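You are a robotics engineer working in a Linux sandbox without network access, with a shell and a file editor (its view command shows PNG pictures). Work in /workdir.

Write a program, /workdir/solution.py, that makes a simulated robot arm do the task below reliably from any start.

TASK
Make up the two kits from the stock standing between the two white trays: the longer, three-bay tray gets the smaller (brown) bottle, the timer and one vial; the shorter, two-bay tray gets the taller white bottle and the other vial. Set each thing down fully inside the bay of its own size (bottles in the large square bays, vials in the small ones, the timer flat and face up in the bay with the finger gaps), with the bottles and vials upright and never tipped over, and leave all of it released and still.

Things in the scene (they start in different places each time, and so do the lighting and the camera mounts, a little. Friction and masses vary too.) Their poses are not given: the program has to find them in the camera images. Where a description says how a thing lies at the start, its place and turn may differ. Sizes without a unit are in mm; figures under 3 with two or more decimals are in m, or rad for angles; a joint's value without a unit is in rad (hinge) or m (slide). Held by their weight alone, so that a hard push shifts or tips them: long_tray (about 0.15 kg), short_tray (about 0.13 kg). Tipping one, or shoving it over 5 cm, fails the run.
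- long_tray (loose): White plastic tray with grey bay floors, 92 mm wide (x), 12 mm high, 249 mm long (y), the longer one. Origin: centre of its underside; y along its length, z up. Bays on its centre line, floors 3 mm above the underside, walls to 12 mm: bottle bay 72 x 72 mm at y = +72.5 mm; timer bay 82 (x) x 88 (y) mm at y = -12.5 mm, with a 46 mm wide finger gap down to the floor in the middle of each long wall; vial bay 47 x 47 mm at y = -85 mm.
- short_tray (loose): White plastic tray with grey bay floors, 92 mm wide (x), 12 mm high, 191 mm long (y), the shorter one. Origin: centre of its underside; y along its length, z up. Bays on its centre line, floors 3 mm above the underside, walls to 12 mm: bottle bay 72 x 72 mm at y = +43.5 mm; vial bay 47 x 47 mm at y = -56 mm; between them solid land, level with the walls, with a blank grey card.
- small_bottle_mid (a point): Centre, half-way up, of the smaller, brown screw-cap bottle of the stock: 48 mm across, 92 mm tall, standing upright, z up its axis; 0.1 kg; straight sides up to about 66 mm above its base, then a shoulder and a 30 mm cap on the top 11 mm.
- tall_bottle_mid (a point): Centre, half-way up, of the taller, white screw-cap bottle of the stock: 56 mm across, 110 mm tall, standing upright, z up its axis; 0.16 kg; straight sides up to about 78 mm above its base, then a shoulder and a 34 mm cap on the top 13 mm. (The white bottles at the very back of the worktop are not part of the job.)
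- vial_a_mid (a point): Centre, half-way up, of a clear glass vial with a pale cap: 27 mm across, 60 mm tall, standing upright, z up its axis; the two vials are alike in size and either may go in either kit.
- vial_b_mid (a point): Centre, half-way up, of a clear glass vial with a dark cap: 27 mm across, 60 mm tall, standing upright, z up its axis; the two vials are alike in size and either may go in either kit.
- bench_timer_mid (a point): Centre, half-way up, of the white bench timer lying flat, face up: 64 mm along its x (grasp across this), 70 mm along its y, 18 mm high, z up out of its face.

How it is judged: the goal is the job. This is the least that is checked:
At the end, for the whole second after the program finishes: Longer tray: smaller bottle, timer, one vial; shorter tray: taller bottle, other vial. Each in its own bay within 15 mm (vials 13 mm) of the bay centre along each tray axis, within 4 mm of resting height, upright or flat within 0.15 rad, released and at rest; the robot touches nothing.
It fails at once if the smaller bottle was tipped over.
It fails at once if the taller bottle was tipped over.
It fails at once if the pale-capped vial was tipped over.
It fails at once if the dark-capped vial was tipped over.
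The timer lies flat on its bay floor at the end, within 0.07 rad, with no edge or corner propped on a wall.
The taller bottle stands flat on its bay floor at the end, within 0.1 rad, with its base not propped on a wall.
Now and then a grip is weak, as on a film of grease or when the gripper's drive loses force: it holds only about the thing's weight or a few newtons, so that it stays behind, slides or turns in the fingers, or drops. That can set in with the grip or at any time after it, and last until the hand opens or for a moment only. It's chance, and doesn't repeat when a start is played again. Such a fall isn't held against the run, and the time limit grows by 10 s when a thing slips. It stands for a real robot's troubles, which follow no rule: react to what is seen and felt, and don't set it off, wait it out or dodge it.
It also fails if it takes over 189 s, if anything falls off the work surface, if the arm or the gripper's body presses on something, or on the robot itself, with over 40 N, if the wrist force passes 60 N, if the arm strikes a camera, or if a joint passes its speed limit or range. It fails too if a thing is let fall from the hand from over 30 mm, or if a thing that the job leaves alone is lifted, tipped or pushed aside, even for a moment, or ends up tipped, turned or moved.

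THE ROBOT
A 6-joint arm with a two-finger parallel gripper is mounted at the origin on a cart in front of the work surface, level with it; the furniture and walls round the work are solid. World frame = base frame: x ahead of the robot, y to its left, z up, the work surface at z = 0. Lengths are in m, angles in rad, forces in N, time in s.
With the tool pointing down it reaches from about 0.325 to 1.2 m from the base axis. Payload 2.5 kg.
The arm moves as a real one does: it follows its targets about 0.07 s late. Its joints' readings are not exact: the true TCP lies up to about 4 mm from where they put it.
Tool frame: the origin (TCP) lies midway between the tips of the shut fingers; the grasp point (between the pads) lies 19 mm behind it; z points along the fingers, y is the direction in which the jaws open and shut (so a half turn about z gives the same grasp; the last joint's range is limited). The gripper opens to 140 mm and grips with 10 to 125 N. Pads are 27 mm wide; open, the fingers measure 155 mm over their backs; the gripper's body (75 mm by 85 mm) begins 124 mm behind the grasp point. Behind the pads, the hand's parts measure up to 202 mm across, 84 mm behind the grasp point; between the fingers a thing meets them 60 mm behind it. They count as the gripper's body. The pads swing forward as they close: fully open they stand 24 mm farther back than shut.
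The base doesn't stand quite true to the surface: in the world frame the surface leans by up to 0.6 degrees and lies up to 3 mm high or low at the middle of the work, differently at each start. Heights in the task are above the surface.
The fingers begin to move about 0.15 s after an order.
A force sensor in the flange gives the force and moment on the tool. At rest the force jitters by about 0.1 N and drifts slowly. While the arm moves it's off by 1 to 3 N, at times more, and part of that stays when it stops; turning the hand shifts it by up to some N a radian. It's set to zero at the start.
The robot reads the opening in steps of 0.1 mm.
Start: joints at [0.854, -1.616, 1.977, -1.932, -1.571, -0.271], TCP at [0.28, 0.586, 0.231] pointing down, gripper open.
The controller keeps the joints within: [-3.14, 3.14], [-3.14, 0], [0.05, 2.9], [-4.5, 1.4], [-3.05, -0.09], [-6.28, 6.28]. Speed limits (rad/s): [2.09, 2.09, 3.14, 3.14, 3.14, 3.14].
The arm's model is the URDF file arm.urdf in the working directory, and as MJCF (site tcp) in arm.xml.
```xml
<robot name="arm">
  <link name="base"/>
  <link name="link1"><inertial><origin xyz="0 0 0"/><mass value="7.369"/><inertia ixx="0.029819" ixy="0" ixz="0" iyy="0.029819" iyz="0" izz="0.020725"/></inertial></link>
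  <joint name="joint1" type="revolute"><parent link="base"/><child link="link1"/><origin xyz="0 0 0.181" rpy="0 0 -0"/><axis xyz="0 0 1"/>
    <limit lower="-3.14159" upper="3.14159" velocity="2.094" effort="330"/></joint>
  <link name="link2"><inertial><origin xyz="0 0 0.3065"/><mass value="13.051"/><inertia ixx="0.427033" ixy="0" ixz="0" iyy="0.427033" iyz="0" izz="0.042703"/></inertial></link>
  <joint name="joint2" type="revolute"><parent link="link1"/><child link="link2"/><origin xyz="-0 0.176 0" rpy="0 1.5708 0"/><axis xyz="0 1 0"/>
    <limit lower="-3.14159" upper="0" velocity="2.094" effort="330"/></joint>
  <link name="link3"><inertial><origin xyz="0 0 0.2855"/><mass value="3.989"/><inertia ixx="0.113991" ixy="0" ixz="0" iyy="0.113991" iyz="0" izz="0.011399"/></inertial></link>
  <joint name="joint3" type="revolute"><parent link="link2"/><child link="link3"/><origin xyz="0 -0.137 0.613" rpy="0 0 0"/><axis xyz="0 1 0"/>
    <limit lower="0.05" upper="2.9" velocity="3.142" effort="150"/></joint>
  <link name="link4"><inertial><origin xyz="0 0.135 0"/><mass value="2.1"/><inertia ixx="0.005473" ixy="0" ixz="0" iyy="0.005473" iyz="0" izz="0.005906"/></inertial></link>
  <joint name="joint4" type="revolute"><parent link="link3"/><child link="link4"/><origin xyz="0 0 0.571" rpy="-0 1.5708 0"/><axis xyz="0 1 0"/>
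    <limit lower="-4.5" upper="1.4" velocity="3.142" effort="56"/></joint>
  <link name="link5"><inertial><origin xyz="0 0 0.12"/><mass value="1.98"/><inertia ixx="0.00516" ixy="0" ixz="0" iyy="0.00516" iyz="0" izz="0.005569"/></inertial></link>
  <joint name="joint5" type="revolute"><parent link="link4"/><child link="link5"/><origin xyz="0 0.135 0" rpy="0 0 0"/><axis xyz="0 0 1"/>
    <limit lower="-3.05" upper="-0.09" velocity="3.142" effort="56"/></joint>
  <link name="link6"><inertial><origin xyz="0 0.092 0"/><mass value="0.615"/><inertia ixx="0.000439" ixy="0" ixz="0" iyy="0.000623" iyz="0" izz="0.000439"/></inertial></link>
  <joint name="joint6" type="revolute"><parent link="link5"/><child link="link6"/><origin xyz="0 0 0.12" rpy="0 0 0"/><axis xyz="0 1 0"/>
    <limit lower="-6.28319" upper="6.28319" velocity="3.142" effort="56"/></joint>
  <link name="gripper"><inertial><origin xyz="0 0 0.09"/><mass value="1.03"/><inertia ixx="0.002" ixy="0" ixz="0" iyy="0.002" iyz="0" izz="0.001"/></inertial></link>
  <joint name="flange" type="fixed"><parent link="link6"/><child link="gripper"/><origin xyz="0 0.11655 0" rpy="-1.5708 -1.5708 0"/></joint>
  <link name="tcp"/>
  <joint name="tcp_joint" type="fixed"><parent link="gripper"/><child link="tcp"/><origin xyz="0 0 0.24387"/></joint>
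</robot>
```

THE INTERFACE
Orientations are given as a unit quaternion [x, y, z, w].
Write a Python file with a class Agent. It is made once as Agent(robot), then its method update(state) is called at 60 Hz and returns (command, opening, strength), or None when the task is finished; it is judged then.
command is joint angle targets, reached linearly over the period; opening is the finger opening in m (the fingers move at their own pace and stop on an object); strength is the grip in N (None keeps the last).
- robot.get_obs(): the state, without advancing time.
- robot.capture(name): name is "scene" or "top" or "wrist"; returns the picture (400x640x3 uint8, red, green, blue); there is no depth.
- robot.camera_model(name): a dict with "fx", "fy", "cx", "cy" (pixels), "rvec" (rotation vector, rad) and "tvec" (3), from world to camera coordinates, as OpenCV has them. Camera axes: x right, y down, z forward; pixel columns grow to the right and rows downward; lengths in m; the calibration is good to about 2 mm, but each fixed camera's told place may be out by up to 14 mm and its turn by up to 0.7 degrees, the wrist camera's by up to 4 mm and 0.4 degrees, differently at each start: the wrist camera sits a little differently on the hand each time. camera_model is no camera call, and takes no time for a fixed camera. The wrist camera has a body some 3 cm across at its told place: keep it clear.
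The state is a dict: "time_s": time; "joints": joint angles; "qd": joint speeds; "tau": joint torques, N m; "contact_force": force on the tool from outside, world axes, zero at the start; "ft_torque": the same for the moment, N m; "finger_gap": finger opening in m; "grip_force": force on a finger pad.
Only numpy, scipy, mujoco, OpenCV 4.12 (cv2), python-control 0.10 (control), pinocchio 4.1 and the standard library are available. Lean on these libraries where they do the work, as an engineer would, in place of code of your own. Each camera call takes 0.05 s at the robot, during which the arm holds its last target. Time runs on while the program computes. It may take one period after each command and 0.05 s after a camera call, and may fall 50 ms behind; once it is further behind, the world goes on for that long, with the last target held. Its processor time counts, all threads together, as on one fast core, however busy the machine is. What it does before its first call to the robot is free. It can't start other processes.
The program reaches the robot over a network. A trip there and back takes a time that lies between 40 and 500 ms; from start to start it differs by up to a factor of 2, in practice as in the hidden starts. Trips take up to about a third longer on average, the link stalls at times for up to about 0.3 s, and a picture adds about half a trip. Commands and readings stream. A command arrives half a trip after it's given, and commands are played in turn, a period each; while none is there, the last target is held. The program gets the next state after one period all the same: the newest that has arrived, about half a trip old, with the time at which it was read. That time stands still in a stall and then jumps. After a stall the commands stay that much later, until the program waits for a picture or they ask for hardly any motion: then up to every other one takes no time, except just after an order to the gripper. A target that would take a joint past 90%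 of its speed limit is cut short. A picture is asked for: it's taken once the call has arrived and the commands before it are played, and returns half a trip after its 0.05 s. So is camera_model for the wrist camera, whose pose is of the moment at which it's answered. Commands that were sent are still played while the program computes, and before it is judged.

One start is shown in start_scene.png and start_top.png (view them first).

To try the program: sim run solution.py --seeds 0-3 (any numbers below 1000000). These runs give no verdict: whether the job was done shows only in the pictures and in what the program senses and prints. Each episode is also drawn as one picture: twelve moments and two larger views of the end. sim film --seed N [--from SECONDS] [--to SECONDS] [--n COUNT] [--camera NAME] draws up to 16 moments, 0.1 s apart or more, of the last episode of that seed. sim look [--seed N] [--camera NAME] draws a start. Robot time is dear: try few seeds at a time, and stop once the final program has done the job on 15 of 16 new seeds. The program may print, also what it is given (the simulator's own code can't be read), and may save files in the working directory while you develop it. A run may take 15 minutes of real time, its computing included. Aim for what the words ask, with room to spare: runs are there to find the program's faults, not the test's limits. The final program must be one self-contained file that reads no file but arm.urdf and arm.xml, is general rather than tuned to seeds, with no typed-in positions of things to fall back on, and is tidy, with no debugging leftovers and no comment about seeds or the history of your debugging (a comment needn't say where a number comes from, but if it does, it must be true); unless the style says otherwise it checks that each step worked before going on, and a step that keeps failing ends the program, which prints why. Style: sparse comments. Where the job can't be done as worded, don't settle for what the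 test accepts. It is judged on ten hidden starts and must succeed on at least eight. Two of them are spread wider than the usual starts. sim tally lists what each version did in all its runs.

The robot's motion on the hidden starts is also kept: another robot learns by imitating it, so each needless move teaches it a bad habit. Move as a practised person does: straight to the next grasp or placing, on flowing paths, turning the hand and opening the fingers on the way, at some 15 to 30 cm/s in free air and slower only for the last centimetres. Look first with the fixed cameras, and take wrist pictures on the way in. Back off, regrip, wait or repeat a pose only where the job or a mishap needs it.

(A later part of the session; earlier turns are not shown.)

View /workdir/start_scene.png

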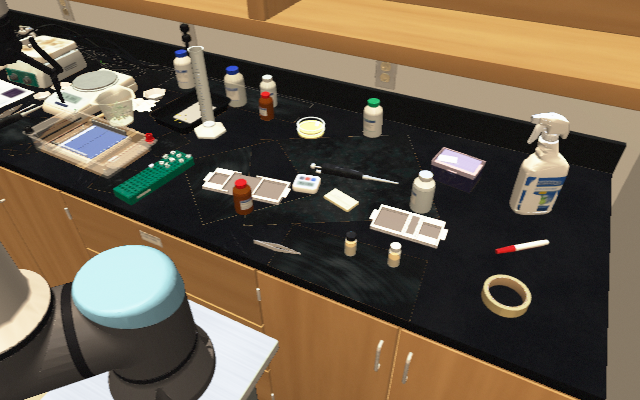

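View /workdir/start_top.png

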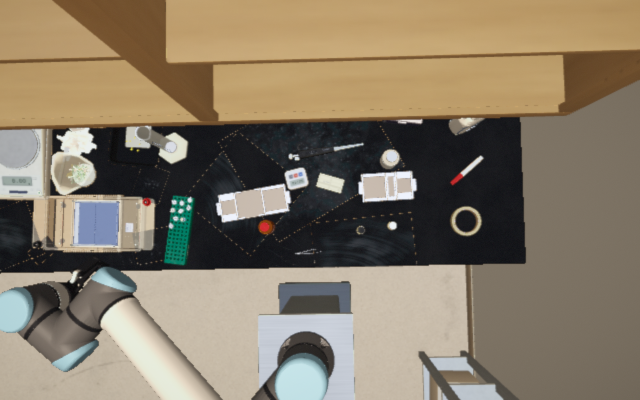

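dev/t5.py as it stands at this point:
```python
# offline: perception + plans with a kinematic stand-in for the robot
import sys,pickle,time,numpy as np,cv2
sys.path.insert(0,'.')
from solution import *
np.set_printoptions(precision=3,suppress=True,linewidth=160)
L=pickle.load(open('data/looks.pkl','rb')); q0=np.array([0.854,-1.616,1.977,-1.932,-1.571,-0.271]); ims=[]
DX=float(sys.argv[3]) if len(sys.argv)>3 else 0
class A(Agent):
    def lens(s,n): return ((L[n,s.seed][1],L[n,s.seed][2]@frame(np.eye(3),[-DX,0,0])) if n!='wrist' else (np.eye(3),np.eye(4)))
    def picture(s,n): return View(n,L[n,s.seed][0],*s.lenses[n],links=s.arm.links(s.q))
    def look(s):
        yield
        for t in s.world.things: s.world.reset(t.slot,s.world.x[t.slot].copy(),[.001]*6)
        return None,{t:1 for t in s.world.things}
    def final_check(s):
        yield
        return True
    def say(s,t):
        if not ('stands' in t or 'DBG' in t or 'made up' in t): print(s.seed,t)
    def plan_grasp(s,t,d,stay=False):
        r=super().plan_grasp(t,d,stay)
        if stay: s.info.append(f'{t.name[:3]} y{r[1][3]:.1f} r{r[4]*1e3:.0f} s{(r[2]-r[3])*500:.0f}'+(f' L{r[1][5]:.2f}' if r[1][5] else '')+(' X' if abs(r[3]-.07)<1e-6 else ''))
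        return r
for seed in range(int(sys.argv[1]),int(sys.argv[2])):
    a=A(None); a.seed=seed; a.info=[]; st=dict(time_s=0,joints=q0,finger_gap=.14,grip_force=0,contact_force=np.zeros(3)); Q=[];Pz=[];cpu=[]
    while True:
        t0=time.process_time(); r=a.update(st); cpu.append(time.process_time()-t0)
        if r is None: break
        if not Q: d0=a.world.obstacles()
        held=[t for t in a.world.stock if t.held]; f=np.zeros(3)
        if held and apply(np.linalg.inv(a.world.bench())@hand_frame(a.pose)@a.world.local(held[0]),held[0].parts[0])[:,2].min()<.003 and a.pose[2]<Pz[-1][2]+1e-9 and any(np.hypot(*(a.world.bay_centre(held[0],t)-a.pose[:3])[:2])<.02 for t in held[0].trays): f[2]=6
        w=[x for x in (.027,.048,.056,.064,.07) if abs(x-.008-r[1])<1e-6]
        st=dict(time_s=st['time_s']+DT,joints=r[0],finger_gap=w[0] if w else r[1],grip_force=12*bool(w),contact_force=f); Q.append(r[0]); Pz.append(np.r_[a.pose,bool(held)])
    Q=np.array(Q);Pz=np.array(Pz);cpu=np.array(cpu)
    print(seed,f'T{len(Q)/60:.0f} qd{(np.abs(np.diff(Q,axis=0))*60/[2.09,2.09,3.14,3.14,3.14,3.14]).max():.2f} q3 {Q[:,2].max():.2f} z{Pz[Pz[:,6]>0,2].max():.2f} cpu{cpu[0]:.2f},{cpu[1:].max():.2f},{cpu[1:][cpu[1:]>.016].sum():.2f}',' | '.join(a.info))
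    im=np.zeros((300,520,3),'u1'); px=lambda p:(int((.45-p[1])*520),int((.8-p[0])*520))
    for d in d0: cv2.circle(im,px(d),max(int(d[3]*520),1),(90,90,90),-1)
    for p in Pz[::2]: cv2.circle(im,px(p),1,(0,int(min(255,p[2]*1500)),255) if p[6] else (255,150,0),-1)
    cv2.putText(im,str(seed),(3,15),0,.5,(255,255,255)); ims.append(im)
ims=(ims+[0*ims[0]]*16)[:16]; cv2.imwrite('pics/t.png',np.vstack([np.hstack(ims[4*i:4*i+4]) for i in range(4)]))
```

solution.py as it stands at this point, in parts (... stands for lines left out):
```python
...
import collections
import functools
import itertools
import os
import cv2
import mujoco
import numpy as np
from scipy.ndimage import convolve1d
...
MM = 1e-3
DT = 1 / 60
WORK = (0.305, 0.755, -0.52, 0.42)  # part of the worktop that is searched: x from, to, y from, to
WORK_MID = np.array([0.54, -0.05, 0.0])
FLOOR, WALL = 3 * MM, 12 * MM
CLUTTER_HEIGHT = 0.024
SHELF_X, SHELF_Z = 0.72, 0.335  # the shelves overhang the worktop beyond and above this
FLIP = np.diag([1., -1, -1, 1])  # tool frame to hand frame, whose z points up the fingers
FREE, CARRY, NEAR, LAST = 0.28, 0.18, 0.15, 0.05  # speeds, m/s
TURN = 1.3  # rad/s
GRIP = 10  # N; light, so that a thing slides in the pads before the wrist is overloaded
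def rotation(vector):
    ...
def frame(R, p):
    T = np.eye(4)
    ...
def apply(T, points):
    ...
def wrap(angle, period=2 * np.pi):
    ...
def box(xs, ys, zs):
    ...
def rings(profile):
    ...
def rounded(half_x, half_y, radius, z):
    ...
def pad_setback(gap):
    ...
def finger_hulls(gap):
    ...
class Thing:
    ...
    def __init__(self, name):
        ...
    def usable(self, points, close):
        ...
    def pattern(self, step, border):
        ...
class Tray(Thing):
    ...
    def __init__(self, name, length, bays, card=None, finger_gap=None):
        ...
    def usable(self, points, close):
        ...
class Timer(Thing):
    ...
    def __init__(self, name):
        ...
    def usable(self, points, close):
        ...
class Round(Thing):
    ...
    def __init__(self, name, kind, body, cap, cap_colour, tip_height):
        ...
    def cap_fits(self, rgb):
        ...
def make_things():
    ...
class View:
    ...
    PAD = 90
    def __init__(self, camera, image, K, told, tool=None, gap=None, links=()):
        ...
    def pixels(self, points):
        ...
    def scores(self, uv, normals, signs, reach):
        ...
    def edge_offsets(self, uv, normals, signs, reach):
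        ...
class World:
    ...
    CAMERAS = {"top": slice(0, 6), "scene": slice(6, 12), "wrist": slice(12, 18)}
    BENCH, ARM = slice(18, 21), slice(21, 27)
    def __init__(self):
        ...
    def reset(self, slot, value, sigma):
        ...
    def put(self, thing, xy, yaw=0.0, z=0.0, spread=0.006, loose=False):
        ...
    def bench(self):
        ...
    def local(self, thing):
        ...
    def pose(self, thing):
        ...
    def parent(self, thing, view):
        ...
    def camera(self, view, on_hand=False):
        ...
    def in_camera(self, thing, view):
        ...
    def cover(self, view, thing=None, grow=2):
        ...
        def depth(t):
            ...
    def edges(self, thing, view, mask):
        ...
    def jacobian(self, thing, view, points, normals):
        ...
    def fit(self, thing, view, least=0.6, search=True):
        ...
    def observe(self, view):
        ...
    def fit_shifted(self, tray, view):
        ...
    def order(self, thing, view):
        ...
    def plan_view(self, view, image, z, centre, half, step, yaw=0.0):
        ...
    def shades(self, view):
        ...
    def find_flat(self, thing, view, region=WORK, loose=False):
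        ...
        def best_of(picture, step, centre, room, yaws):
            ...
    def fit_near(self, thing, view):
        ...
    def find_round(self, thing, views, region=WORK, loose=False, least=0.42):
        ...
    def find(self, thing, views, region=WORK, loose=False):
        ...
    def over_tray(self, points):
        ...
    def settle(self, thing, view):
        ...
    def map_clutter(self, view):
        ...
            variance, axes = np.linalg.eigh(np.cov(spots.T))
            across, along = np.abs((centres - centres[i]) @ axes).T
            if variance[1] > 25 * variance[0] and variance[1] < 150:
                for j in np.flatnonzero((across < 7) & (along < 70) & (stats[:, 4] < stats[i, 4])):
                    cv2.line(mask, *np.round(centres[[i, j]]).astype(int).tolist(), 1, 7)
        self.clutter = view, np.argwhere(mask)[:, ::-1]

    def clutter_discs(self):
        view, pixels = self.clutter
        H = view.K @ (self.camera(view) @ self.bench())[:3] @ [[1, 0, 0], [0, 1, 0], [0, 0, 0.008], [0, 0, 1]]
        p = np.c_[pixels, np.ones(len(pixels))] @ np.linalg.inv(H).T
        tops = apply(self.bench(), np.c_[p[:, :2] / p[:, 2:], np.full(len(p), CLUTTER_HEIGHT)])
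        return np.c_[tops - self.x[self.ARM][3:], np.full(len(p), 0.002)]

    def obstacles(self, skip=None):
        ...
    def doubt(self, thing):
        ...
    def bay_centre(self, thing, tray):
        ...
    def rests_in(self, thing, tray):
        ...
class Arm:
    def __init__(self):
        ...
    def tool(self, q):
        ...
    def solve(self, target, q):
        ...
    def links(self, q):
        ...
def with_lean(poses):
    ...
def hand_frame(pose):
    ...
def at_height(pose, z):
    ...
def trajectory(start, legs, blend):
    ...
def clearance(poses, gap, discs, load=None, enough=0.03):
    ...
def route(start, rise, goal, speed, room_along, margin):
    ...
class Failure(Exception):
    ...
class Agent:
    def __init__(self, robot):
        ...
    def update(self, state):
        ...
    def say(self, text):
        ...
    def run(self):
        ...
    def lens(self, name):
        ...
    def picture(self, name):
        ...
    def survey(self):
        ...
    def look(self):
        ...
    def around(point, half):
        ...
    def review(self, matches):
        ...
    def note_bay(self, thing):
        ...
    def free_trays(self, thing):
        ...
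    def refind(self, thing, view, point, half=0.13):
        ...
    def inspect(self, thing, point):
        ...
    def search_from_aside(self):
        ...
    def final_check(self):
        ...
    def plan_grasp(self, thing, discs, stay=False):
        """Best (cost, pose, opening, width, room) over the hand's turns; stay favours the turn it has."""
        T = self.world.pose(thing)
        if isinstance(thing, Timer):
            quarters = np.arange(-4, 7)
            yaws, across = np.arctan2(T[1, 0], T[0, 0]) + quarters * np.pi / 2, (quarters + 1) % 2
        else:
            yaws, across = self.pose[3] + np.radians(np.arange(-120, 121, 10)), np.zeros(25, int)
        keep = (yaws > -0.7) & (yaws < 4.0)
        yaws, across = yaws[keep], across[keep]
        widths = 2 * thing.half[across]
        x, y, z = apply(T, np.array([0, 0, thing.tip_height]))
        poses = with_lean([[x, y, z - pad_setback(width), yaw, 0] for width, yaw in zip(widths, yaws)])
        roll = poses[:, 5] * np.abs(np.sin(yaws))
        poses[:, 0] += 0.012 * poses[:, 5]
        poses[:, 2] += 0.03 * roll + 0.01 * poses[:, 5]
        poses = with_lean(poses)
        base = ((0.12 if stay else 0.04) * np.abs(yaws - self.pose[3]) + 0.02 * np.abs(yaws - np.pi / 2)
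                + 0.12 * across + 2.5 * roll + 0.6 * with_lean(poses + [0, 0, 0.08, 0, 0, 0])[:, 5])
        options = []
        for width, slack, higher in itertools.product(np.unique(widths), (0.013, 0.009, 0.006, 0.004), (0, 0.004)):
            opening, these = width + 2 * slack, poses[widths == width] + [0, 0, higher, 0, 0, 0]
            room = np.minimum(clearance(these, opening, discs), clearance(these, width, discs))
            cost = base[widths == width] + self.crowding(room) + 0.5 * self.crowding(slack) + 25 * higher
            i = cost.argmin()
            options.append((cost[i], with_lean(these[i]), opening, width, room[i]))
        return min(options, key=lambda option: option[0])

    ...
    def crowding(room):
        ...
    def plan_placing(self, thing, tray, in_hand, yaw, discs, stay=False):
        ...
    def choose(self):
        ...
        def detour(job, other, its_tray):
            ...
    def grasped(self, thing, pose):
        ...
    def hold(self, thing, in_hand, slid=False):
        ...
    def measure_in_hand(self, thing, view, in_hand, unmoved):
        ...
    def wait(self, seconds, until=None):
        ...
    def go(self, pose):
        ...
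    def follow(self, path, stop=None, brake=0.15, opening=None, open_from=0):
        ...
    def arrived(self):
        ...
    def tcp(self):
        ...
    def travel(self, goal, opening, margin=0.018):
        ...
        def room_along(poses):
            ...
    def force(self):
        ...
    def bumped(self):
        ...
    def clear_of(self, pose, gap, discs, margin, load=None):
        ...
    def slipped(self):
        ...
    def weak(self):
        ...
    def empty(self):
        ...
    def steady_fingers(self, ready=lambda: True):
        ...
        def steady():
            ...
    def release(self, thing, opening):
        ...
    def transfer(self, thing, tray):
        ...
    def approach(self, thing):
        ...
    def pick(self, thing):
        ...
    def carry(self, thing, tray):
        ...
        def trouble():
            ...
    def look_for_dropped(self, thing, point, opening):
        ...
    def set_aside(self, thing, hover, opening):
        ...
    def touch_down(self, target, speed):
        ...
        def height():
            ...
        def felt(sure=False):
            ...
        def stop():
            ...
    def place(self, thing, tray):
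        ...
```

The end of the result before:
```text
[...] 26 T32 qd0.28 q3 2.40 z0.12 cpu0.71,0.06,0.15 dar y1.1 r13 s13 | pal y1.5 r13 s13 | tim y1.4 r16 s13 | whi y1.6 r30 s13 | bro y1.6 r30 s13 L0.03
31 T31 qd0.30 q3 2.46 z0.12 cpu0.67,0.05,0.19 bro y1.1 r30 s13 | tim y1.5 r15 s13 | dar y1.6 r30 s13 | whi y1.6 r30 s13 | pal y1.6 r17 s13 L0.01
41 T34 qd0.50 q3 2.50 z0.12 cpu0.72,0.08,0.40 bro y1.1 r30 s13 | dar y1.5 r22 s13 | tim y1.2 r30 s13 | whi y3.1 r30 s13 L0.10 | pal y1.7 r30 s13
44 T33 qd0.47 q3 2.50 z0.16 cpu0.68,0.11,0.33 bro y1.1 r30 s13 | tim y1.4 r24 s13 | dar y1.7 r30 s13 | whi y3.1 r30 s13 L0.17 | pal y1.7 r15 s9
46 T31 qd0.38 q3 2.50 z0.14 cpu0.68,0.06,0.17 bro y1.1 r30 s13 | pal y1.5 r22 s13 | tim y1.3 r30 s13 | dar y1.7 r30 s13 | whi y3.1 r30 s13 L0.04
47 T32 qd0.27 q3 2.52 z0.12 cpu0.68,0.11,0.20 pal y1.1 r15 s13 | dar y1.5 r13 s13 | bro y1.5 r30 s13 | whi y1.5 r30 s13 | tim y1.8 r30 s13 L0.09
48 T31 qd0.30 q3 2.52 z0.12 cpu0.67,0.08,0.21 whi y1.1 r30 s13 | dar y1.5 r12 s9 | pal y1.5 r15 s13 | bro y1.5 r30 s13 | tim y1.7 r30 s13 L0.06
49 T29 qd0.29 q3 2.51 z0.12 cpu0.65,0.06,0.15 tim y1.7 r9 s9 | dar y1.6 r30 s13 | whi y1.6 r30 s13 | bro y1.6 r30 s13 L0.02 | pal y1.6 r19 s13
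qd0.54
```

```bash
cd /workdir; sed -i 's/        poses\[:, 2\] += 0.03 \* roll + 0.01 \* poses\[:, 5\]/        poses[:, 2] += np.maximum(0.036 * roll + 0.0135 * poses[:, 5] * np.abs(np.cos(yaws)) - 0.003, 0)/' solution.py; sed -n '1,30p' solution.py; sed -n '/^class Agent/,/^    def transfer/p' solution.py
```

```text
"""Makes up two kits: finds trays and stock by fitting their edges, then picks and places each thing."""
import collections
import functools
import itertools
import os

import cv2
import mujoco
import numpy as np
from scipy.ndimage import convolve1d

cv2.setNumThreads(1)

MM = 1e-3
DT = 1 / 60
WORK = (0.305, 0.755, -0.52, 0.42)  # part of the worktop that is searched: x from, to, y from, to
WORK_MID = np.array([0.54, -0.05, 0.0])
FLOOR, WALL = 3 * MM, 12 * MM
CLUTTER_HEIGHT = 0.024
SHELF_X, SHELF_Z = 0.72, 0.335  # the shelves overhang the worktop beyond and above this
FLIP = np.diag([1., -1, -1, 1])  # tool frame to hand frame, whose z points up the fingers
FREE, CARRY, NEAR, LAST = 0.28, 0.18, 0.15, 0.05  # speeds, m/s
TURN = 1.3  # rad/s
GRIP = 10  # N; light, so that a thing slides in the pads before the wrist is overloaded


def rotation(vector):
    return cv2.Rodrigues(np.asarray(vector, float))[0]


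class Agent:
    def __init__(self, robot):
        self.robot, self.arm, self.world = robot, Arm(), World()
        self.opening, self.held_gap, self.picked_at, self.unloaded = 0.14, None, None, None
        self.leave_at, self.just_seen = 0.0, None
        self.forces = collections.deque(maxlen=3)
        self.steps = self.run()

    def update(self, state):
        self.state = state
        if not self.forces or state["time_s"] > self.forces[-1][0]:
            self.forces.append((state["time_s"], *state["contact_force"]))
        try:
            next(self.steps)
        except StopIteration:
            return None
        except Failure as failure:
            self.say(f"giving up: {failure}")
            return None
        return self.q, self.opening, GRIP

    def say(self, text):
        print(f"{self.state['time_s']:6.1f} s  {text}")

    def run(self):
        self.q = np.array(self.state["joints"])
        tool = self.arm.tool(self.q)
        self.pose = np.r_[tool[:3, 3], np.arctan2(tool[1, 0], tool[0, 0]), 0, 0]
        self.home = self.pose.copy()
        self.lenses = {name: self.lens(name) for name in ("top", "scene", "wrist")}
        self.mount = self.lenses["wrist"][1] @ tool
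        self.survey()
        while True:
            while any(thing.tray is None for thing in self.world.stock):
                todo = [thing for thing in self.world.stock if thing.tray is None]
                if any(thing.known for thing in todo) and all(thing.known or not thing.tries for thing in todo):
                    yield from self.transfer(*self.choose())
                else:
                    yield from self.search_from_aside()
            if (yield from self.final_check()):
                self.say("both kits are made up")
                return

    # ------------------------------------------------------------ looking

    def lens(self, name):
        m = self.robot.camera_model(name)
        K = np.array([[m["fx"], 0, m["cx"]], [0, m["fy"], m["cy"]], [0, 0, 1]])
        return K, frame(rotation(m["rvec"]), m["tvec"])

    def picture(self, name):
        image = self.robot.capture(name)
        self.state = self.robot.get_obs()
        K, told = self.lenses[name]
        if name != "wrist":
            return View(name, image, K, told, links=self.arm.links(self.q))
        tool = self.arm.tool(self.q)
        return View(name, image, K, self.mount @ np.linalg.inv(tool), tool, self.state["finger_gap"])

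    def survey(self):
        world = self.world
        for _ in range(3):
            top, scene = self.picture("top"), self.picture("scene")
            if all(world.find(tray, [top]) for tray in world.trays):
                break
        else:
            raise Failure("the two trays are not to be seen")
        world.find(world.stock[0], [top])
        world.observe(scene)
        for thing in world.stock[1:]:
            world.find(thing, [top, scene])
        world.map_clutter(top)

    def look(self):
        """A wrist picture: refines all that is in it, and picks up things that have not been seen yet."""
        yield from self.wait(0.08)
        view = self.picture("wrist")
        matches = self.world.observe(view)
        for thing in self.world.stock:
            if not thing.known and not thing.tries:
                self.world.find(thing, [view], self.around(self.pose, 0.2))
        self.review(matches)
        return view, matches

    @staticmethod
    def around(point, half):
        return (max(point[0] - half, WORK[0]), point[0] + half, point[1] - half, point[1] + half)

    def review(self, matches):
        for thing, match in matches.items():
            if thing.tries and not thing.held and (match or 0) >= 0.6:
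                self.note_bay(thing)

    def note_bay(self, thing):
        tray = next((tray for tray in self.free_trays(thing) if self.world.rests_in(thing, tray)), None)
        if thing.tray and not tray:
            self.say(f"the {thing.name} is not properly in its bay")
        elif tray and not thing.tray:
            self.say(f"the {thing.name} is seen to stand in the {tray.name}")
        thing.tray, thing.seen_in_bay = tray, tray is not None

    def free_trays(self, thing):
        taken = [t.tray for t in self.world.stock if t is not thing and t.kind == thing.kind]
        return [tray for tray in thing.trays if tray not in taken]

    def refind(self, thing, view, point, half=0.13):
        """Search a wrist picture for a thing that is not where it was thought to be."""
        thing.held, thing.tray = False, None
        found = self.world.find(thing, [view], self.around(point, half), loose=True)
        if found:
            self.note_bay(thing)
        return found

    def inspect(self, thing, point):
        """Look down on a thing that has slipped or may not have been set down well."""
        thing.known = thing.held = False
        yaw, opening = self.pose[3], 2 * thing.half.max() + 0.04
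        for height, back in ((max(thing.height + 0.045, 0.1), 0.02), (0.22, 0.06)):
            spot = point[:2] - back * np.array([np.cos(yaw), np.sin(yaw)])
            goal = with_lean([np.clip(spot[0], 0.37, 0.65), spot[1], max(height, self.pose[2]), yaw, 0])
            self.leave_at = max(self.leave_at, thing.height + 0.025)
            yield from self.travel(self.clear_of(goal, opening, self.world.obstacles(), 0.015), opening)
            view, _ = yield from self.look()
            if self.refind(thing, view, point, height + 0.02):
                self.just_seen = thing
                return
        self.say(f"the {thing.name} is not standing where it was let go")

    def search_from_aside(self):
        """Take the arm out of the fixed cameras' way and search the whole worktop again."""
        missing = [thing for thing in self.world.stock if not thing.known]
        self.leave_at = 0.15
        yield from self.travel(self.home, self.opening)
        views = [self.picture("top"), self.picture("scene")]
        for thing in missing:
            if not self.world.find(thing, views, loose=thing.tries > 0):
                raise Failure(f"the {thing.name} is nowhere to be seen the right way up")

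    def final_check(self):
        yield from self.travel(at_height(self.pose, max(self.pose[2], self.leave_at + 0.04, 0.15)), self.opening)
        _, matches = yield from self.look()
        doubted = {t for t in self.world.stock if matches.get(t) is not None}
        for camera in ("scene", "top"):
            if not all(thing.seen_in_bay for thing in self.world.stock):
                matches = self.world.observe(self.picture(camera))
                doubted |= {t for t in self.world.stock if matches.get(t) is not None}
                self.review(matches)
        for thing in self.world.stock:
            if thing.tray and not thing.seen_in_bay and thing in doubted:
                self.say(f"taking a closer look at the {thing.name}")
                yield from self.inspect(thing, self.world.bay_centre(thing, thing.tray))
        return all(thing.tray for thing in self.world.stock)

    # ------------------------------------------------------------ planning

    def plan_grasp(self, thing, discs, stay=False):
        """Best (cost, pose, opening, width, room) over the hand's turns; stay favours the turn it has."""
        T = self.world.pose(thing)
        if isinstance(thing, Timer):
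            quarters = np.arange(-4, 7)
            yaws, across = np.arctan2(T[1, 0], T[0, 0]) + quarters * np.pi / 2, (quarters + 1) % 2
        else:
            yaws, across = self.pose[3] + np.radians(np.arange(-120, 121, 10)), np.zeros(25, int)
        keep = (yaws > -0.7) & (yaws < 4.0)
        yaws, across = yaws[keep], across[keep]
        widths = 2 * thing.half[across]
        x, y, z = apply(T, np.array([0, 0, thing.tip_height]))
        poses = with_lean([[x, y, z - pad_setback(width), yaw, 0] for width, yaw in zip(widths, yaws)])
        roll = poses[:, 5] * np.abs(np.sin(yaws))
        poses[:, 0] += 0.012 * poses[:, 5]
        poses[:, 2] += np.maximum(0.036 * roll + 0.0135 * poses[:, 5] * np.abs(np.cos(yaws)) - 0.003, 0)
        poses = with_lean(poses)
        base = ((0.12 if stay else 0.04) * np.abs(yaws - self.pose[3]) + 0.02 * np.abs(yaws - np.pi / 2)
                + 0.12 * across + 2.5 * roll + 0.6 * with_lean(poses + [0, 0, 0.08, 0, 0, 0])[:, 5])
        options = []
        for width, slack, higher in itertools.product(np.unique(widths), (0.013, 0.009, 0.006, 0.004), (0, 0.004)):
            opening, these = width + 2 * slack, poses[widths == width] + [0, 0, higher, 0, 0, 0]
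            room = np.minimum(clearance(these, opening, discs), clearance(these, width, discs))
            cost = base[widths == width] + self.crowding(room) + 0.5 * self.crowding(slack) + 25 * higher
            i = cost.argmin()
            options.append((cost[i], with_lean(these[i]), opening, width, room[i]))
        return min(options, key=lambda option: option[0])

    @staticmethod
    def crowding(room):
        return 0.4 * np.exp(-np.maximum(room, -0.01) / 0.0035)

    def plan_placing(self, thing, tray, in_hand, yaw, discs, stay=False):
        """Best (cost, pose, opening) for setting a thing, lying so in the hand, on the floor of its bay."""
        if isinstance(thing, Timer):
            T = self.world.pose(tray)
            square = wrap(np.arctan2(in_hand[1, 0], in_hand[0, 0]), np.pi / 2)
            yaws = np.arctan2(T[1, 0], T[0, 0]) - square + np.pi / 2 + np.pi * np.arange(-2, 3)
        else:
            yaws = yaw + np.radians(np.arange(-90, 91, 10))
        yaws = yaws[(yaws > -2) & (yaws < 5)]
        pitch = np.clip(-np.arctan2(in_hand[0, 2], in_hand[2, 2]), -0.3, 0.3)
        bay = self.world.bay_centre(thing, tray)
        poses = with_lean([[*bay[:2], bay[2] - in_hand[2, 3], y, pitch] for y in yaws])
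        for pose in poses:
            T = hand_frame(pose) @ in_hand
            pose[:3] += bay - [*T[:2, 3], apply(T, thing.parts[0])[:, 2].min()]
        poses = with_lean(poses)
        width = 2 * np.abs(in_hand[1, :2]) @ thing.half if isinstance(thing, Timer) else 2 * thing.half[0]
        opening = width + (0.014 if isinstance(thing, Timer) else 0.02)
        others = discs[discs[:, 2] > bay[2] + WALL]
        room = np.minimum(clearance(poses, opening, discs), clearance(poses, width, others, (*0.7 * thing.half, 0.06)))
        cost = ((0.3 if stay else 0.04) * np.abs(yaws - yaw) + 0.045 * np.abs(yaws - np.pi / 2) + 3 * poses[:, 5]
                + self.crowding(room))
        return cost.min(), poses[cost.argmin()], opening

    def choose(self):
        """The next thing and its tray: what is easy to get at, in the order that makes the least way."""
        world = self.world
        todo = [thing for thing in world.stock if thing.known and thing.tray is None]
        spots = {thing: world.pose(thing)[:3, 3] for thing in todo}
        bays = {(thing, tray): world.bay_centre(thing, tray) for thing in todo for tray in self.free_trays(thing)}
        effort = {}
        for thing in todo:
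            discs = world.obstacles(thing)
            cost, grasp = self.plan_grasp(thing, discs)[:2]
            in_hand = self.grasped(thing, grasp)
            for tray in self.free_trays(thing):
                effort[thing, tray] = cost + self.plan_placing(thing, tray, in_hand, grasp[3], discs)[0]

        @functools.cache
        def detour(job, other, its_tray):
            a, b = spots[job[0]][:2], bays[job][:2]
            c = (bays[other, its_tray] if its_tray else world.pose(other)[:3, 3])[:2]
            nearest = a + (b - a) * np.clip((c - a) @ (b - a) / ((b - a) @ (b - a) + 1e-9), 0, 1)
            return 1.5 * max(job[0].half[0] + other.half[0] + 0.035 - np.hypot(*(c - nearest)), 0)

        tall = [thing for thing in world.stock if thing.known and isinstance(thing, Round)]
        plans = []
        for order in itertools.permutations(todo):
            for trays in itertools.product(*map(self.free_trays, order)):
                if len({(thing.kind, tray) for thing, tray in zip(order, trays)}) == len(order):
                    jobs = list(zip(order, trays))
                    stops = [self.pose] + [p for job in jobs for p in (spots[job[0]], bays[job])]
                    way = sum(np.hypot(a[0] - b[0], a[1] - b[1]) for a, b in zip(stops, stops[1:]))
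                    way += sum(detour(job, other, dict(jobs[:i]).get(other))
                               for i, job in enumerate(jobs) for other in tall if other is not job[0])
                    way -= 0.2 * (order[0] is self.just_seen)
                    plans.append((way + effort[order[0], trays[0]], order[0], trays[0]))
        return min(plans, key=lambda plan: plan[0])[1:]

    def grasped(self, thing, pose):
        """How a thing will lie in the hand once the jaws have centred and squared it."""
        T = np.linalg.inv(hand_frame(pose)) @ self.world.pose(thing)
        turn = np.round(np.arctan2(T[1, 0], T[0, 0]) / (np.pi / 2)) * np.pi / 2 if isinstance(thing, Timer) else 0
        return frame(rotation([0, np.arctan2(T[0, 2], T[2, 2]), 0]) @ rotation([0, 0, turn]), T[:3, 3] * (1, 0, 1))

    def hold(self, thing, in_hand, slid=False):
        pitch = np.arctan2(in_hand[0, 2], in_hand[2, 2])
        R = rotation([0, -pitch, 0]) @ in_hand[:3, :3]
        sigma = [.004, .0004, .005, .005, .1, .005] if slid else [.0015, .0004, .0005, .003, .008, .005]
        self.world.reset(thing.slot, [*in_hand[:3, 3], 0, pitch, np.arctan2(R[1, 0], R[0, 0])], sigma)
        thing.held = True

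    def measure_in_hand(self, thing, view, in_hand, unmoved):
        """Try whether a thing has slid or turned between the pads; that must match clearly better than unmoved."""
        world, results = self.world, []
        x, P = world.x.copy(), world.P.copy()
        slides = np.arange(0, thing.height - thing.tip_height, 0.008)
        pitches = (0, .25, -.25, .5, -.5) if isinstance(thing, Timer) else (0, .2, -.2)
        for pitch, slide in itertools.product(pitches, slides):
            turn = rotation([0, pitch, 0])
            self.hold(thing, frame(turn, turn @ (0, 0, -slide)) @ in_hand, slid=True)
            results.append(((world.fit(thing, view) or 0) - 0.3 * abs(pitch), world.x, world.P))
            world.x, world.P = x.copy(), P.copy()
            if results[-1][0] > 0.92:
                break
        match, x, P = max(results, key=lambda result: result[0])
        if match >= (0.6 if self.slipped() else max(unmoved + 0.18, 0.72)):
            world.x, world.P = x, P
            self.say(f"the {thing.name} has moved in the hand")

    # ------------------------------------------------------------ moving

    def wait(self, seconds, until=None):
        for _ in range(round(seconds / DT)):
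            if until and until():
                return True
            yield
        return False

    def go(self, pose):
        self.pose = pose
        self.q = self.arm.solve(hand_frame(pose) @ FLIP, self.q)

    def follow(self, path, stop=None, brake=0.15, opening=None, open_from=0):
        """Play a path; if stop() comes true, brake along it and return True."""
        for i, pose in enumerate(path):
            if stop and stop():
                ahead = i - 1 + np.cumsum(np.linspace(1, 0, int(brake / DT) + 1)[1:])
                for k in ahead:
                    self.go(np.array([np.interp(k, np.arange(len(path)), column) for column in path.T]))
                    yield
                return True
            if opening is not None and i >= open_from:
                self.opening = opening
            self.go(pose)
            yield
        return False

    def arrived(self):
        return np.abs(self.state["joints"] - self.q).max() < 3e-4

    def tcp(self):
        return self.arm.tool(self.state["joints"])[:3, 3]

    def travel(self, goal, opening, margin=0.018):
        """Move the empty hand, setting the fingers once they are clear of what they leave."""
        discs, before = self.world.obstacles(), self.opening

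        def room_along(poses):
            leaving = (poses[:, 2] < self.leave_at - 0.008) & (np.hypot(*(poses[:, :2] - self.pose[:2]).T) < 0.02)
            room = clearance(poses, before, discs)
            return np.where(leaving, room, np.minimum(room, clearance(poses, opening, discs)))

        path = route(self.pose, self.leave_at, goal, FREE, room_along, margin)
        clear = np.argmax(path[:, 2] > self.leave_at - 0.008)
        self.leave_at = 0.0
        yield from self.follow(path, opening=opening, open_from=clear)

    def force(self):
        return np.median(self.forces, axis=0)[1:]

    def bumped(self):
        return np.linalg.norm(self.force() - self.unloaded) > 10

    def clear_of(self, pose, gap, discs, margin, load=None):
        while clearance(pose, gap, discs, load)[0] < margin:
            pose = at_height(pose, pose[2] + 0.008)
        return pose

    def slipped(self):
        return abs(self.state["finger_gap"] - self.held_gap) > 0.002

    def weak(self):
        return self.state["grip_force"] < 0.4 * GRIP

    def empty(self):
        return self.state["finger_gap"] < self.opening + 0.001

    def steady_fingers(self, ready=lambda: True):
        gaps = []

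        def steady():
            gaps.append((self.state["time_s"], self.state["finger_gap"]))
            earlier = [gap for time, gap in gaps if time < gaps[-1][0] - 0.06]
            return ready() and earlier and abs(earlier[-1] - gaps[-1][1]) < 0.00035

        return (yield from self.wait(2.0, steady))

    def release(self, thing, opening):
        self.opening = opening
        if not (yield from self.wait(2.5, lambda: self.state["finger_gap"] > opening - 0.004)):
            raise Failure("the fingers do not open")
        if thing.held:
            T = np.linalg.inv(self.world.bench()) @ hand_frame(self.pose) @ self.world.local(thing)
            xy = T[:2, 3] + self.world.x[World.ARM][3:5]
            self.world.put(thing, xy, np.arctan2(T[1, 0], T[0, 0]) if isinstance(thing, Timer) else 0, FLOOR, 0.002)
        self.leave_at = self.world.pose(thing)[2, 3] + thing.height + 0.022

    # ------------------------------------------------------------ one thing

    def transfer(self, thing, tray):
```

```bash
cd /workdir; python - <<'E'
s=open('solution.py').read()
def rep(a,b):
    global s
    assert s.count(a)==1,(s.count(a),a); s=s.replace(a,b)
rep('''            if not thing.known and not thing.tries:
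                self.world.find(thing, [view], self.around(self.pose, 0.2))
''','''            if not thing.known and not thing.tries and self.world.find(thing, [view], self.around(self.pose, 0.2)):
                self.world.drop_from_clutter(thing)
''')
rep('''    def clutter_discs(self):''','''    def drop_from_clutter(self, thing):
        view, pixels = self.clutter
        self.clutter = view, pixels[self.cover(view)[pixels[:, 1], pixels[:, 0]] == 0]

    def clutter_discs(self):''')
s=s.replace("def drop_from_clutter(self, thing):","def prune_clutter(self):").replace("drop_from_clutter(thing)","prune_clutter()")
rep('''                raise Failure(f"the {thing.name} is nowhere to be seen the right way up")
''','''                raise Failure(f"the {thing.name} is nowhere to be seen the right way up")
        self.world.prune_clutter()
''')
open('solution.py','w').write(s)
E
export OMP_NUM_THREADS=1 OPENBLAS_NUM_THREADS=1; python dev/t5.py 10 12 | cut -c1-100; sim run solution.py --seeds 200-207
```

```text
10 T30 qd0.48 q3 2.52 z0.12 cpu0.70,0.07,0.22 dar y1.1 r19 s13 | bro y1.5 r30 s13 | whi y1.5 r30 s13
11 T27 qd0.45 q3 2.48 z0.11 cpu0.65,0.15,0.30 bro y1.1 r30 s13 | pal y1.5 r13 s13 | tim y2.1 r19 s13
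seed 200: ran (53.34 s, 1.33 s of it while the program computed)
  peaks (forces smoothed over 0.04 s; joint_speed as a share of its limit): {'wrist_N': 26.03, 'joint_speed': 0.33}
  printed:
      12.4 s  the dark-capped vial stands in the short tray
      20.5 s  the brown bottle stands in the long tray
      27.9 s  the pale-capped vial stands in the long tray
      36.8 s  the white bottle stands in the short tray
      41.2 s  the grip on the timer has given way
      50.2 s  the timer stands in the long tray
      51.9 s  both kits are made up
seed 201: ran (59.48 s, 2.97 s of it while the program computed)
  peaks (forces smoothed over 0.04 s; joint_speed as a share of its limit): {'wrist_N': 29.58, 'joint_speed': 0.37}
  printed:
      12.4 s  the pale-capped vial stands in the long tray
      22.7 s  the white bottle stands in the short tray
      24.7 s  the dark-capped vial is not where it was seen
      32.0 s  the dark-capped vial is not where it was seen
      37.5 s  the dark-capped vial is not where it was seen
      43.3 s  the dark-capped vial is not where it was seen
      49.1 s  the dark-capped vial is not where it was seen
      54.7 s  the dark-capped vial is not where it was seen
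      57.8 s  giving up: six tries with the dark-capped vial have failed
seed 202: stopped at 23.95 s: the force at the wrist passed 60 N (23.95 s, 1.18 s of it while the program computed)
  peaks (forces smoothed over 0.04 s; joint_speed as a share of its limit): {'wrist_N': 60.12, 'joint_speed': 0.29}
  printed:
      11.3 s  the pale-capped vial stands in the long tray
      20.1 s  the white bottle stands in the short tray
      22.3 s  the dark-capped vial is not where it was seen
seed 203: ran (46.59 s, 1.22 s of it while the program computed)
  peaks (forces smoothed over 0.04 s; joint_speed as a share of its limit): {'wrist_N': 26.51, 'joint_speed': 0.28}
  printed:
      10.8 s  the dark-capped vial stands in the short tray
      20.1 s  the pale-capped vial stands in the long tray
      28.8 s  the white bottle stands in the short tray
      36.6 s  the timer stands in the long tray
      43.2 s  the brown bottle stands in the long tray
      45.2 s  both kits are made up
seed 204: ran (41.86 s, 0.97 s of it while the program computed)
  peaks (forces smoothed over 0.04 s; joint_speed as a share of its limit): {'wrist_N': 19.11, 'joint_speed': 0.31}
  printed:
      11.2 s  the dark-capped vial stands in the long tray
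      17.8 s  the timer stands in the long tray
      25.4 s  the brown bottle stands in the long tray
      34.1 s  the white bottle stands in the short tray
      35.9 s  the pale-capped vial is not where it was seen
      40.4 s  giving up: the pale-capped vial is nowhere to be seen the right way up
seed 205: ran (45.13 s, 1.38 s of it while the program computed)
  peaks (forces smoothed over 0.04 s; joint_speed as a share of its limit): {'wrist_N': 20.1, 'joint_speed': 0.25}
  printed:
       8.9 s  the brown bottle stands in the long tray
      17.7 s  the timer stands in the long tray
      26.7 s  the white bottle stands in the short tray
      33.2 s  the dark-capped vial stands in the short tray
      42.0 s  the pale-capped vial stands in the long tray
      43.8 s  both kits are made up
seed 206: ran (48.08 s, 1.18 s of it while the program computed)
  peaks (forces smoothed over 0.04 s; joint_speed as a share of its limit): {'wrist_N': 25.91, 'joint_speed': 0.29}
  printed:
       9.5 s  the brown bottle stands in the long tray
      14.0 s  the grip on the dark-capped vial has given way
      21.0 s  the dark-capped vial stands in the short tray
      28.4 s  the white bottle stands in the short tray
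      36.7 s  the timer stands in the long tray
      44.9 s  the pale-capped vial stands in the long tray
      46.7 s  both kits are made up
seed 207: ran (43.6 s, 0.83 s of it while the program computed)
  peaks (forces smoothed over 0.04 s; joint_speed as a share of its limit): {'wrist_N': 22.62, 'joint_speed': 0.47}
  printed:
      10.3 s  the pale-capped vial stands in the short tray
      17.6 s  the white bottle stands in the short tray
      25.3 s  the timer stands in the long tray
      32.8 s  the dark-capped vial stands in the long tray
      40.5 s  the brown bottle stands in the long tray
      42.2 s  both kits are made up
seed 200 drawn, picture: /workdir/pics/film_28_200.png
seed 201 drawn, picture: /workdir/pics/film_28_201.png
seed 202 drawn, picture: /workdir/pics/film_28_202.png
seed 203 drawn, picture: /workdir/pics/film_28_203.png
seed 204 drawn, picture: /workdir/pics/film_28_204.png
seed 205 drawn, picture: /workdir/pics/film_28_205.png
seed 206 drawn, picture: /workdir/pics/film_28_206.png
seed 207 drawn, picture: /workdir/pics/film_28_207.png
8 run
```

View /workdir/pics/film_28_201.png

View /workdir/pics/film_28_202.png

View /workdir/pics/film_28_204.png

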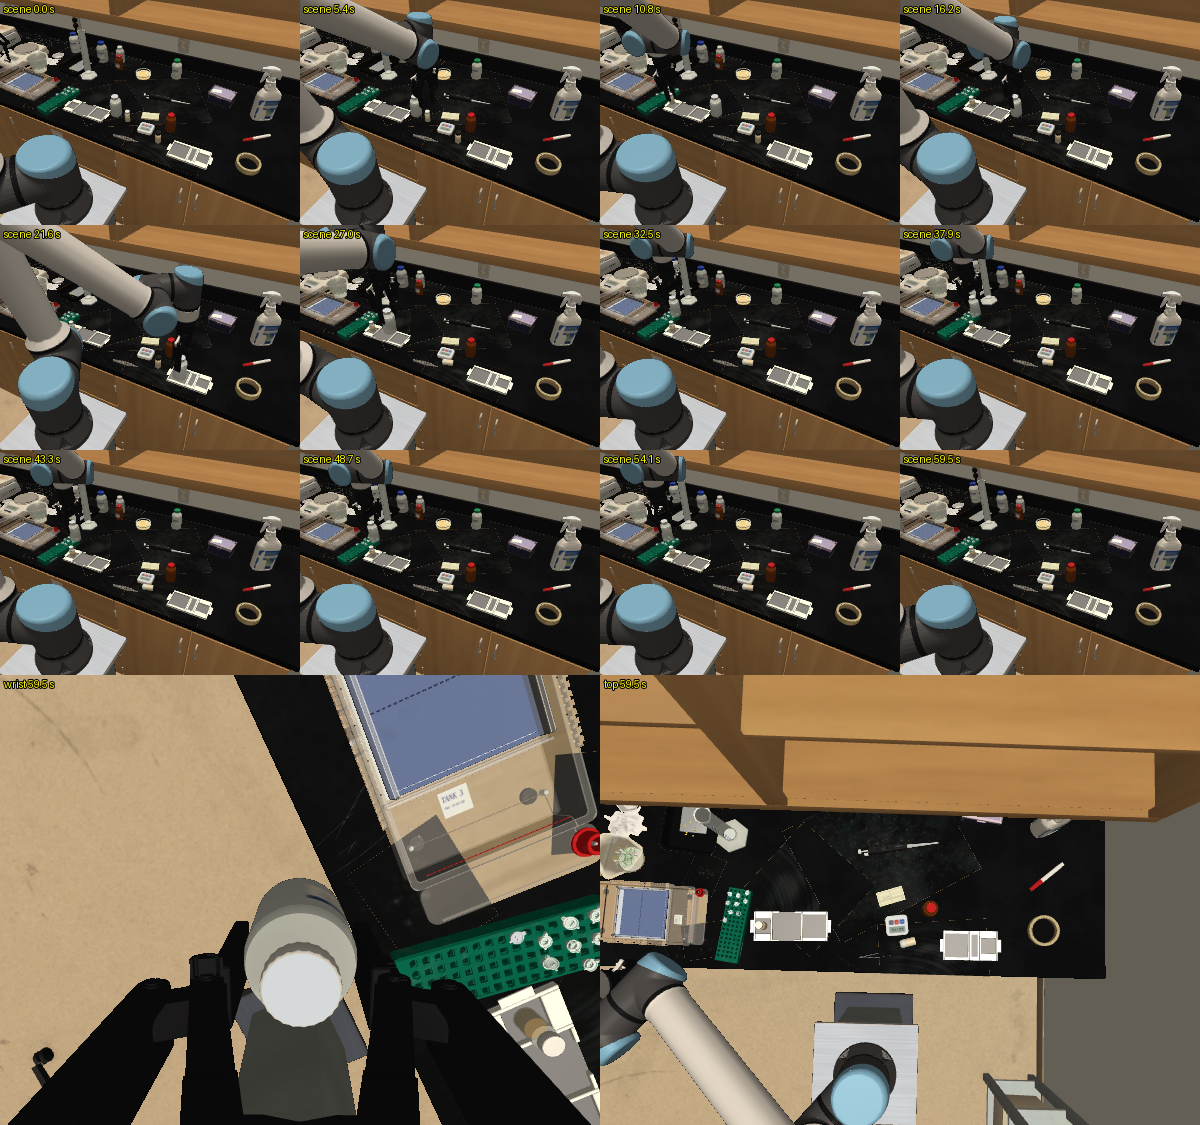

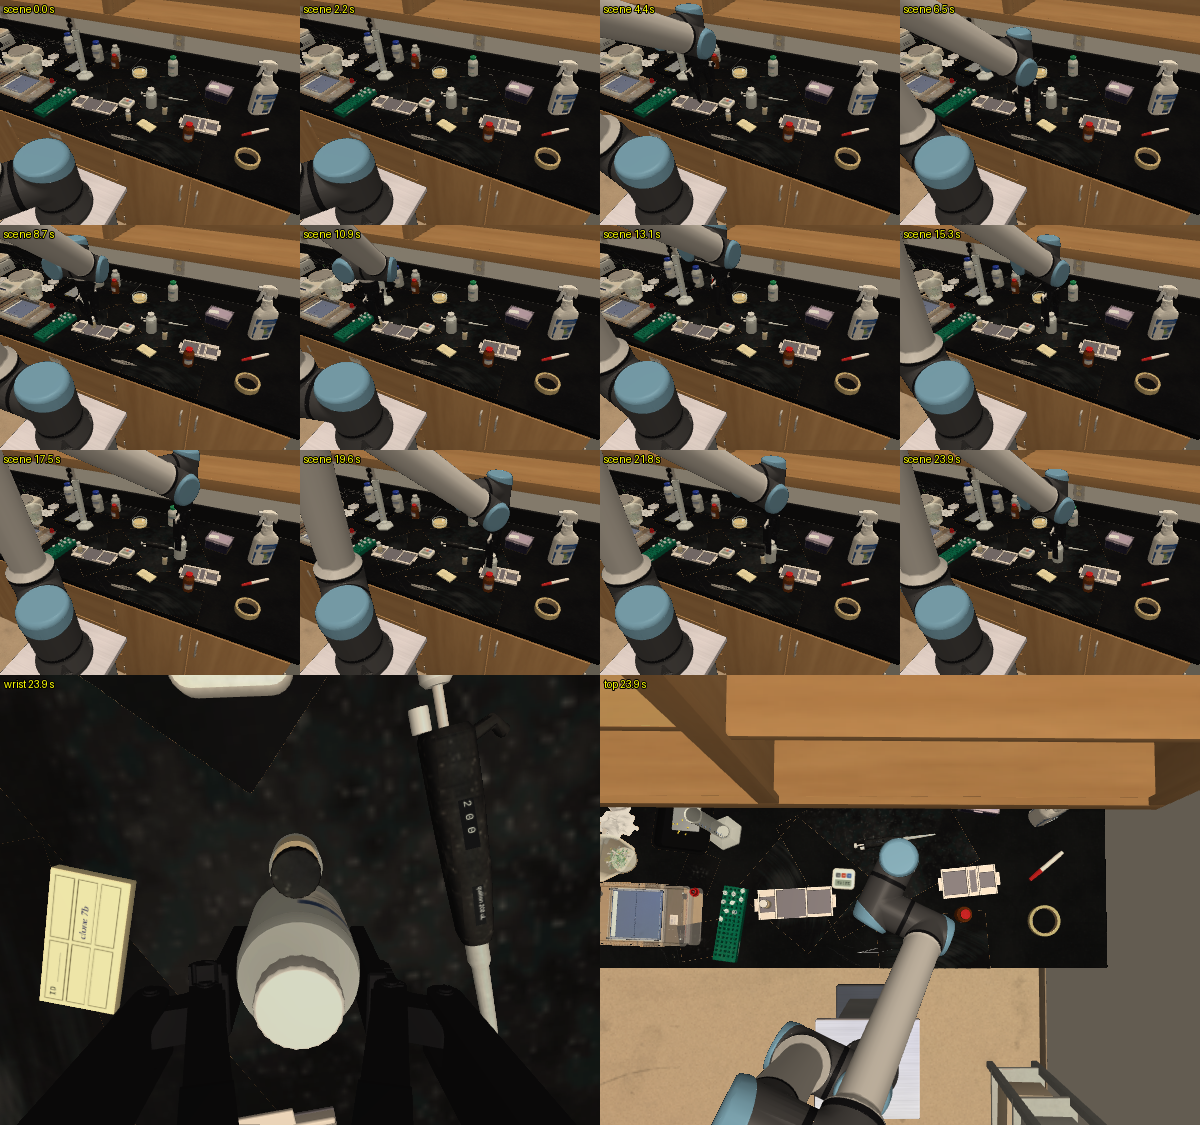

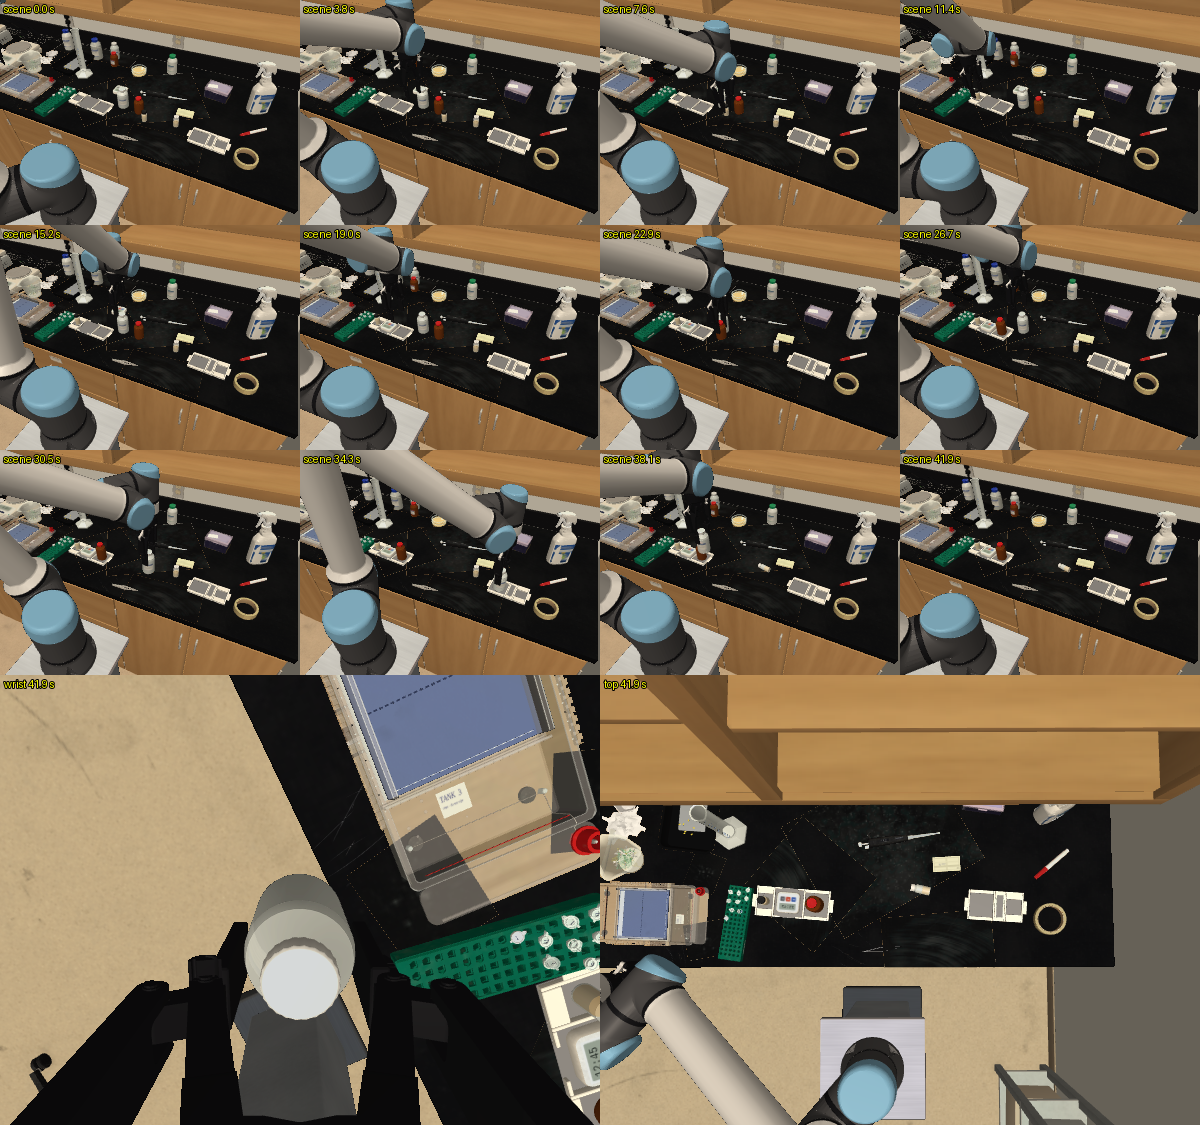

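```bash
cd /workdir; python - <<'E'
s=open('dev/t5.py').read()
s=s.replace("        held=[t for","""        if r[1] not in (.019,.040,.048,.056,.062) and not any(abs(x-.008-r[1])<1e-6 for x in (.027,.048,.056,.064,.07)):
            ds=a.world.obstacles(); gs=np.linspace(prev,r[1],8) if Q and abs(prev-r[1])>1e-6 and not washeld else [r[1]]
            mc=min(mc,min(clearance(a.pose,g,ds)[0] for g in gs))
        prev=r[1]; washeld=any(t.held for t in a.world.stock) and st['grip_force']>0
        held=[t for""").replace("Q=[];Pz=[]","mc=1;Q=[];Pz=[]").replace("f'T{len(Q)/60:.0f} qd","f'T{len(Q)/60:.0f} mc{mc*1e3:.0f} qd")
open('dev/t5.py','w').write(s)
E
export OMP_NUM_THREADS=1 OPENBLAS_NUM_THREADS=1
run(){ (for k in 10 30 50 70; do python dev/t5.py $k $((k+20)) > /tmp/o$k 2>&1 & done; wait); cat /tmp/o[1357]0 | grep -v " T[23]"; cat /tmp/o[1357]0 | grep -o "mc[-0-9]*" | cut -c3- | sort -n | uniq -c | tr '\n' ';'; echo; }
echo before; run
python - <<'E'
s=open('solution.py').read()
def rep(a,b):
    global s
    assert s.count(a)==1,(s.count(a),a); s=s.replace(a,b)
rep('''        clear = np.argmax(path[:, 2] > self.leave_at - 0.008)
        self.leave_at = 0.0
        yield from self.follow(path, opening=opening, open_from=clear)
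''','''        clear = (path[:, 2] > self.leave_at - 0.012) | (np.hypot(*(path[:, :2] - self.pose[:2]).T) > 0.07)
        clear[-1] = True
        self.leave_at = 0.0
        yield from self.follow(path, opening=opening, open_from=clear.argmax())
        if not (yield from self.wait(1.0, lambda: self.state["grip_force"] < 1)):
            raise Failure("something is caught between the fingers")
''')
open('solution.py','w').write(s)
E
echo after; run
```

```text
before
      3 -2;      2 5;     75 6;
after
      2 5;     78 6;
```

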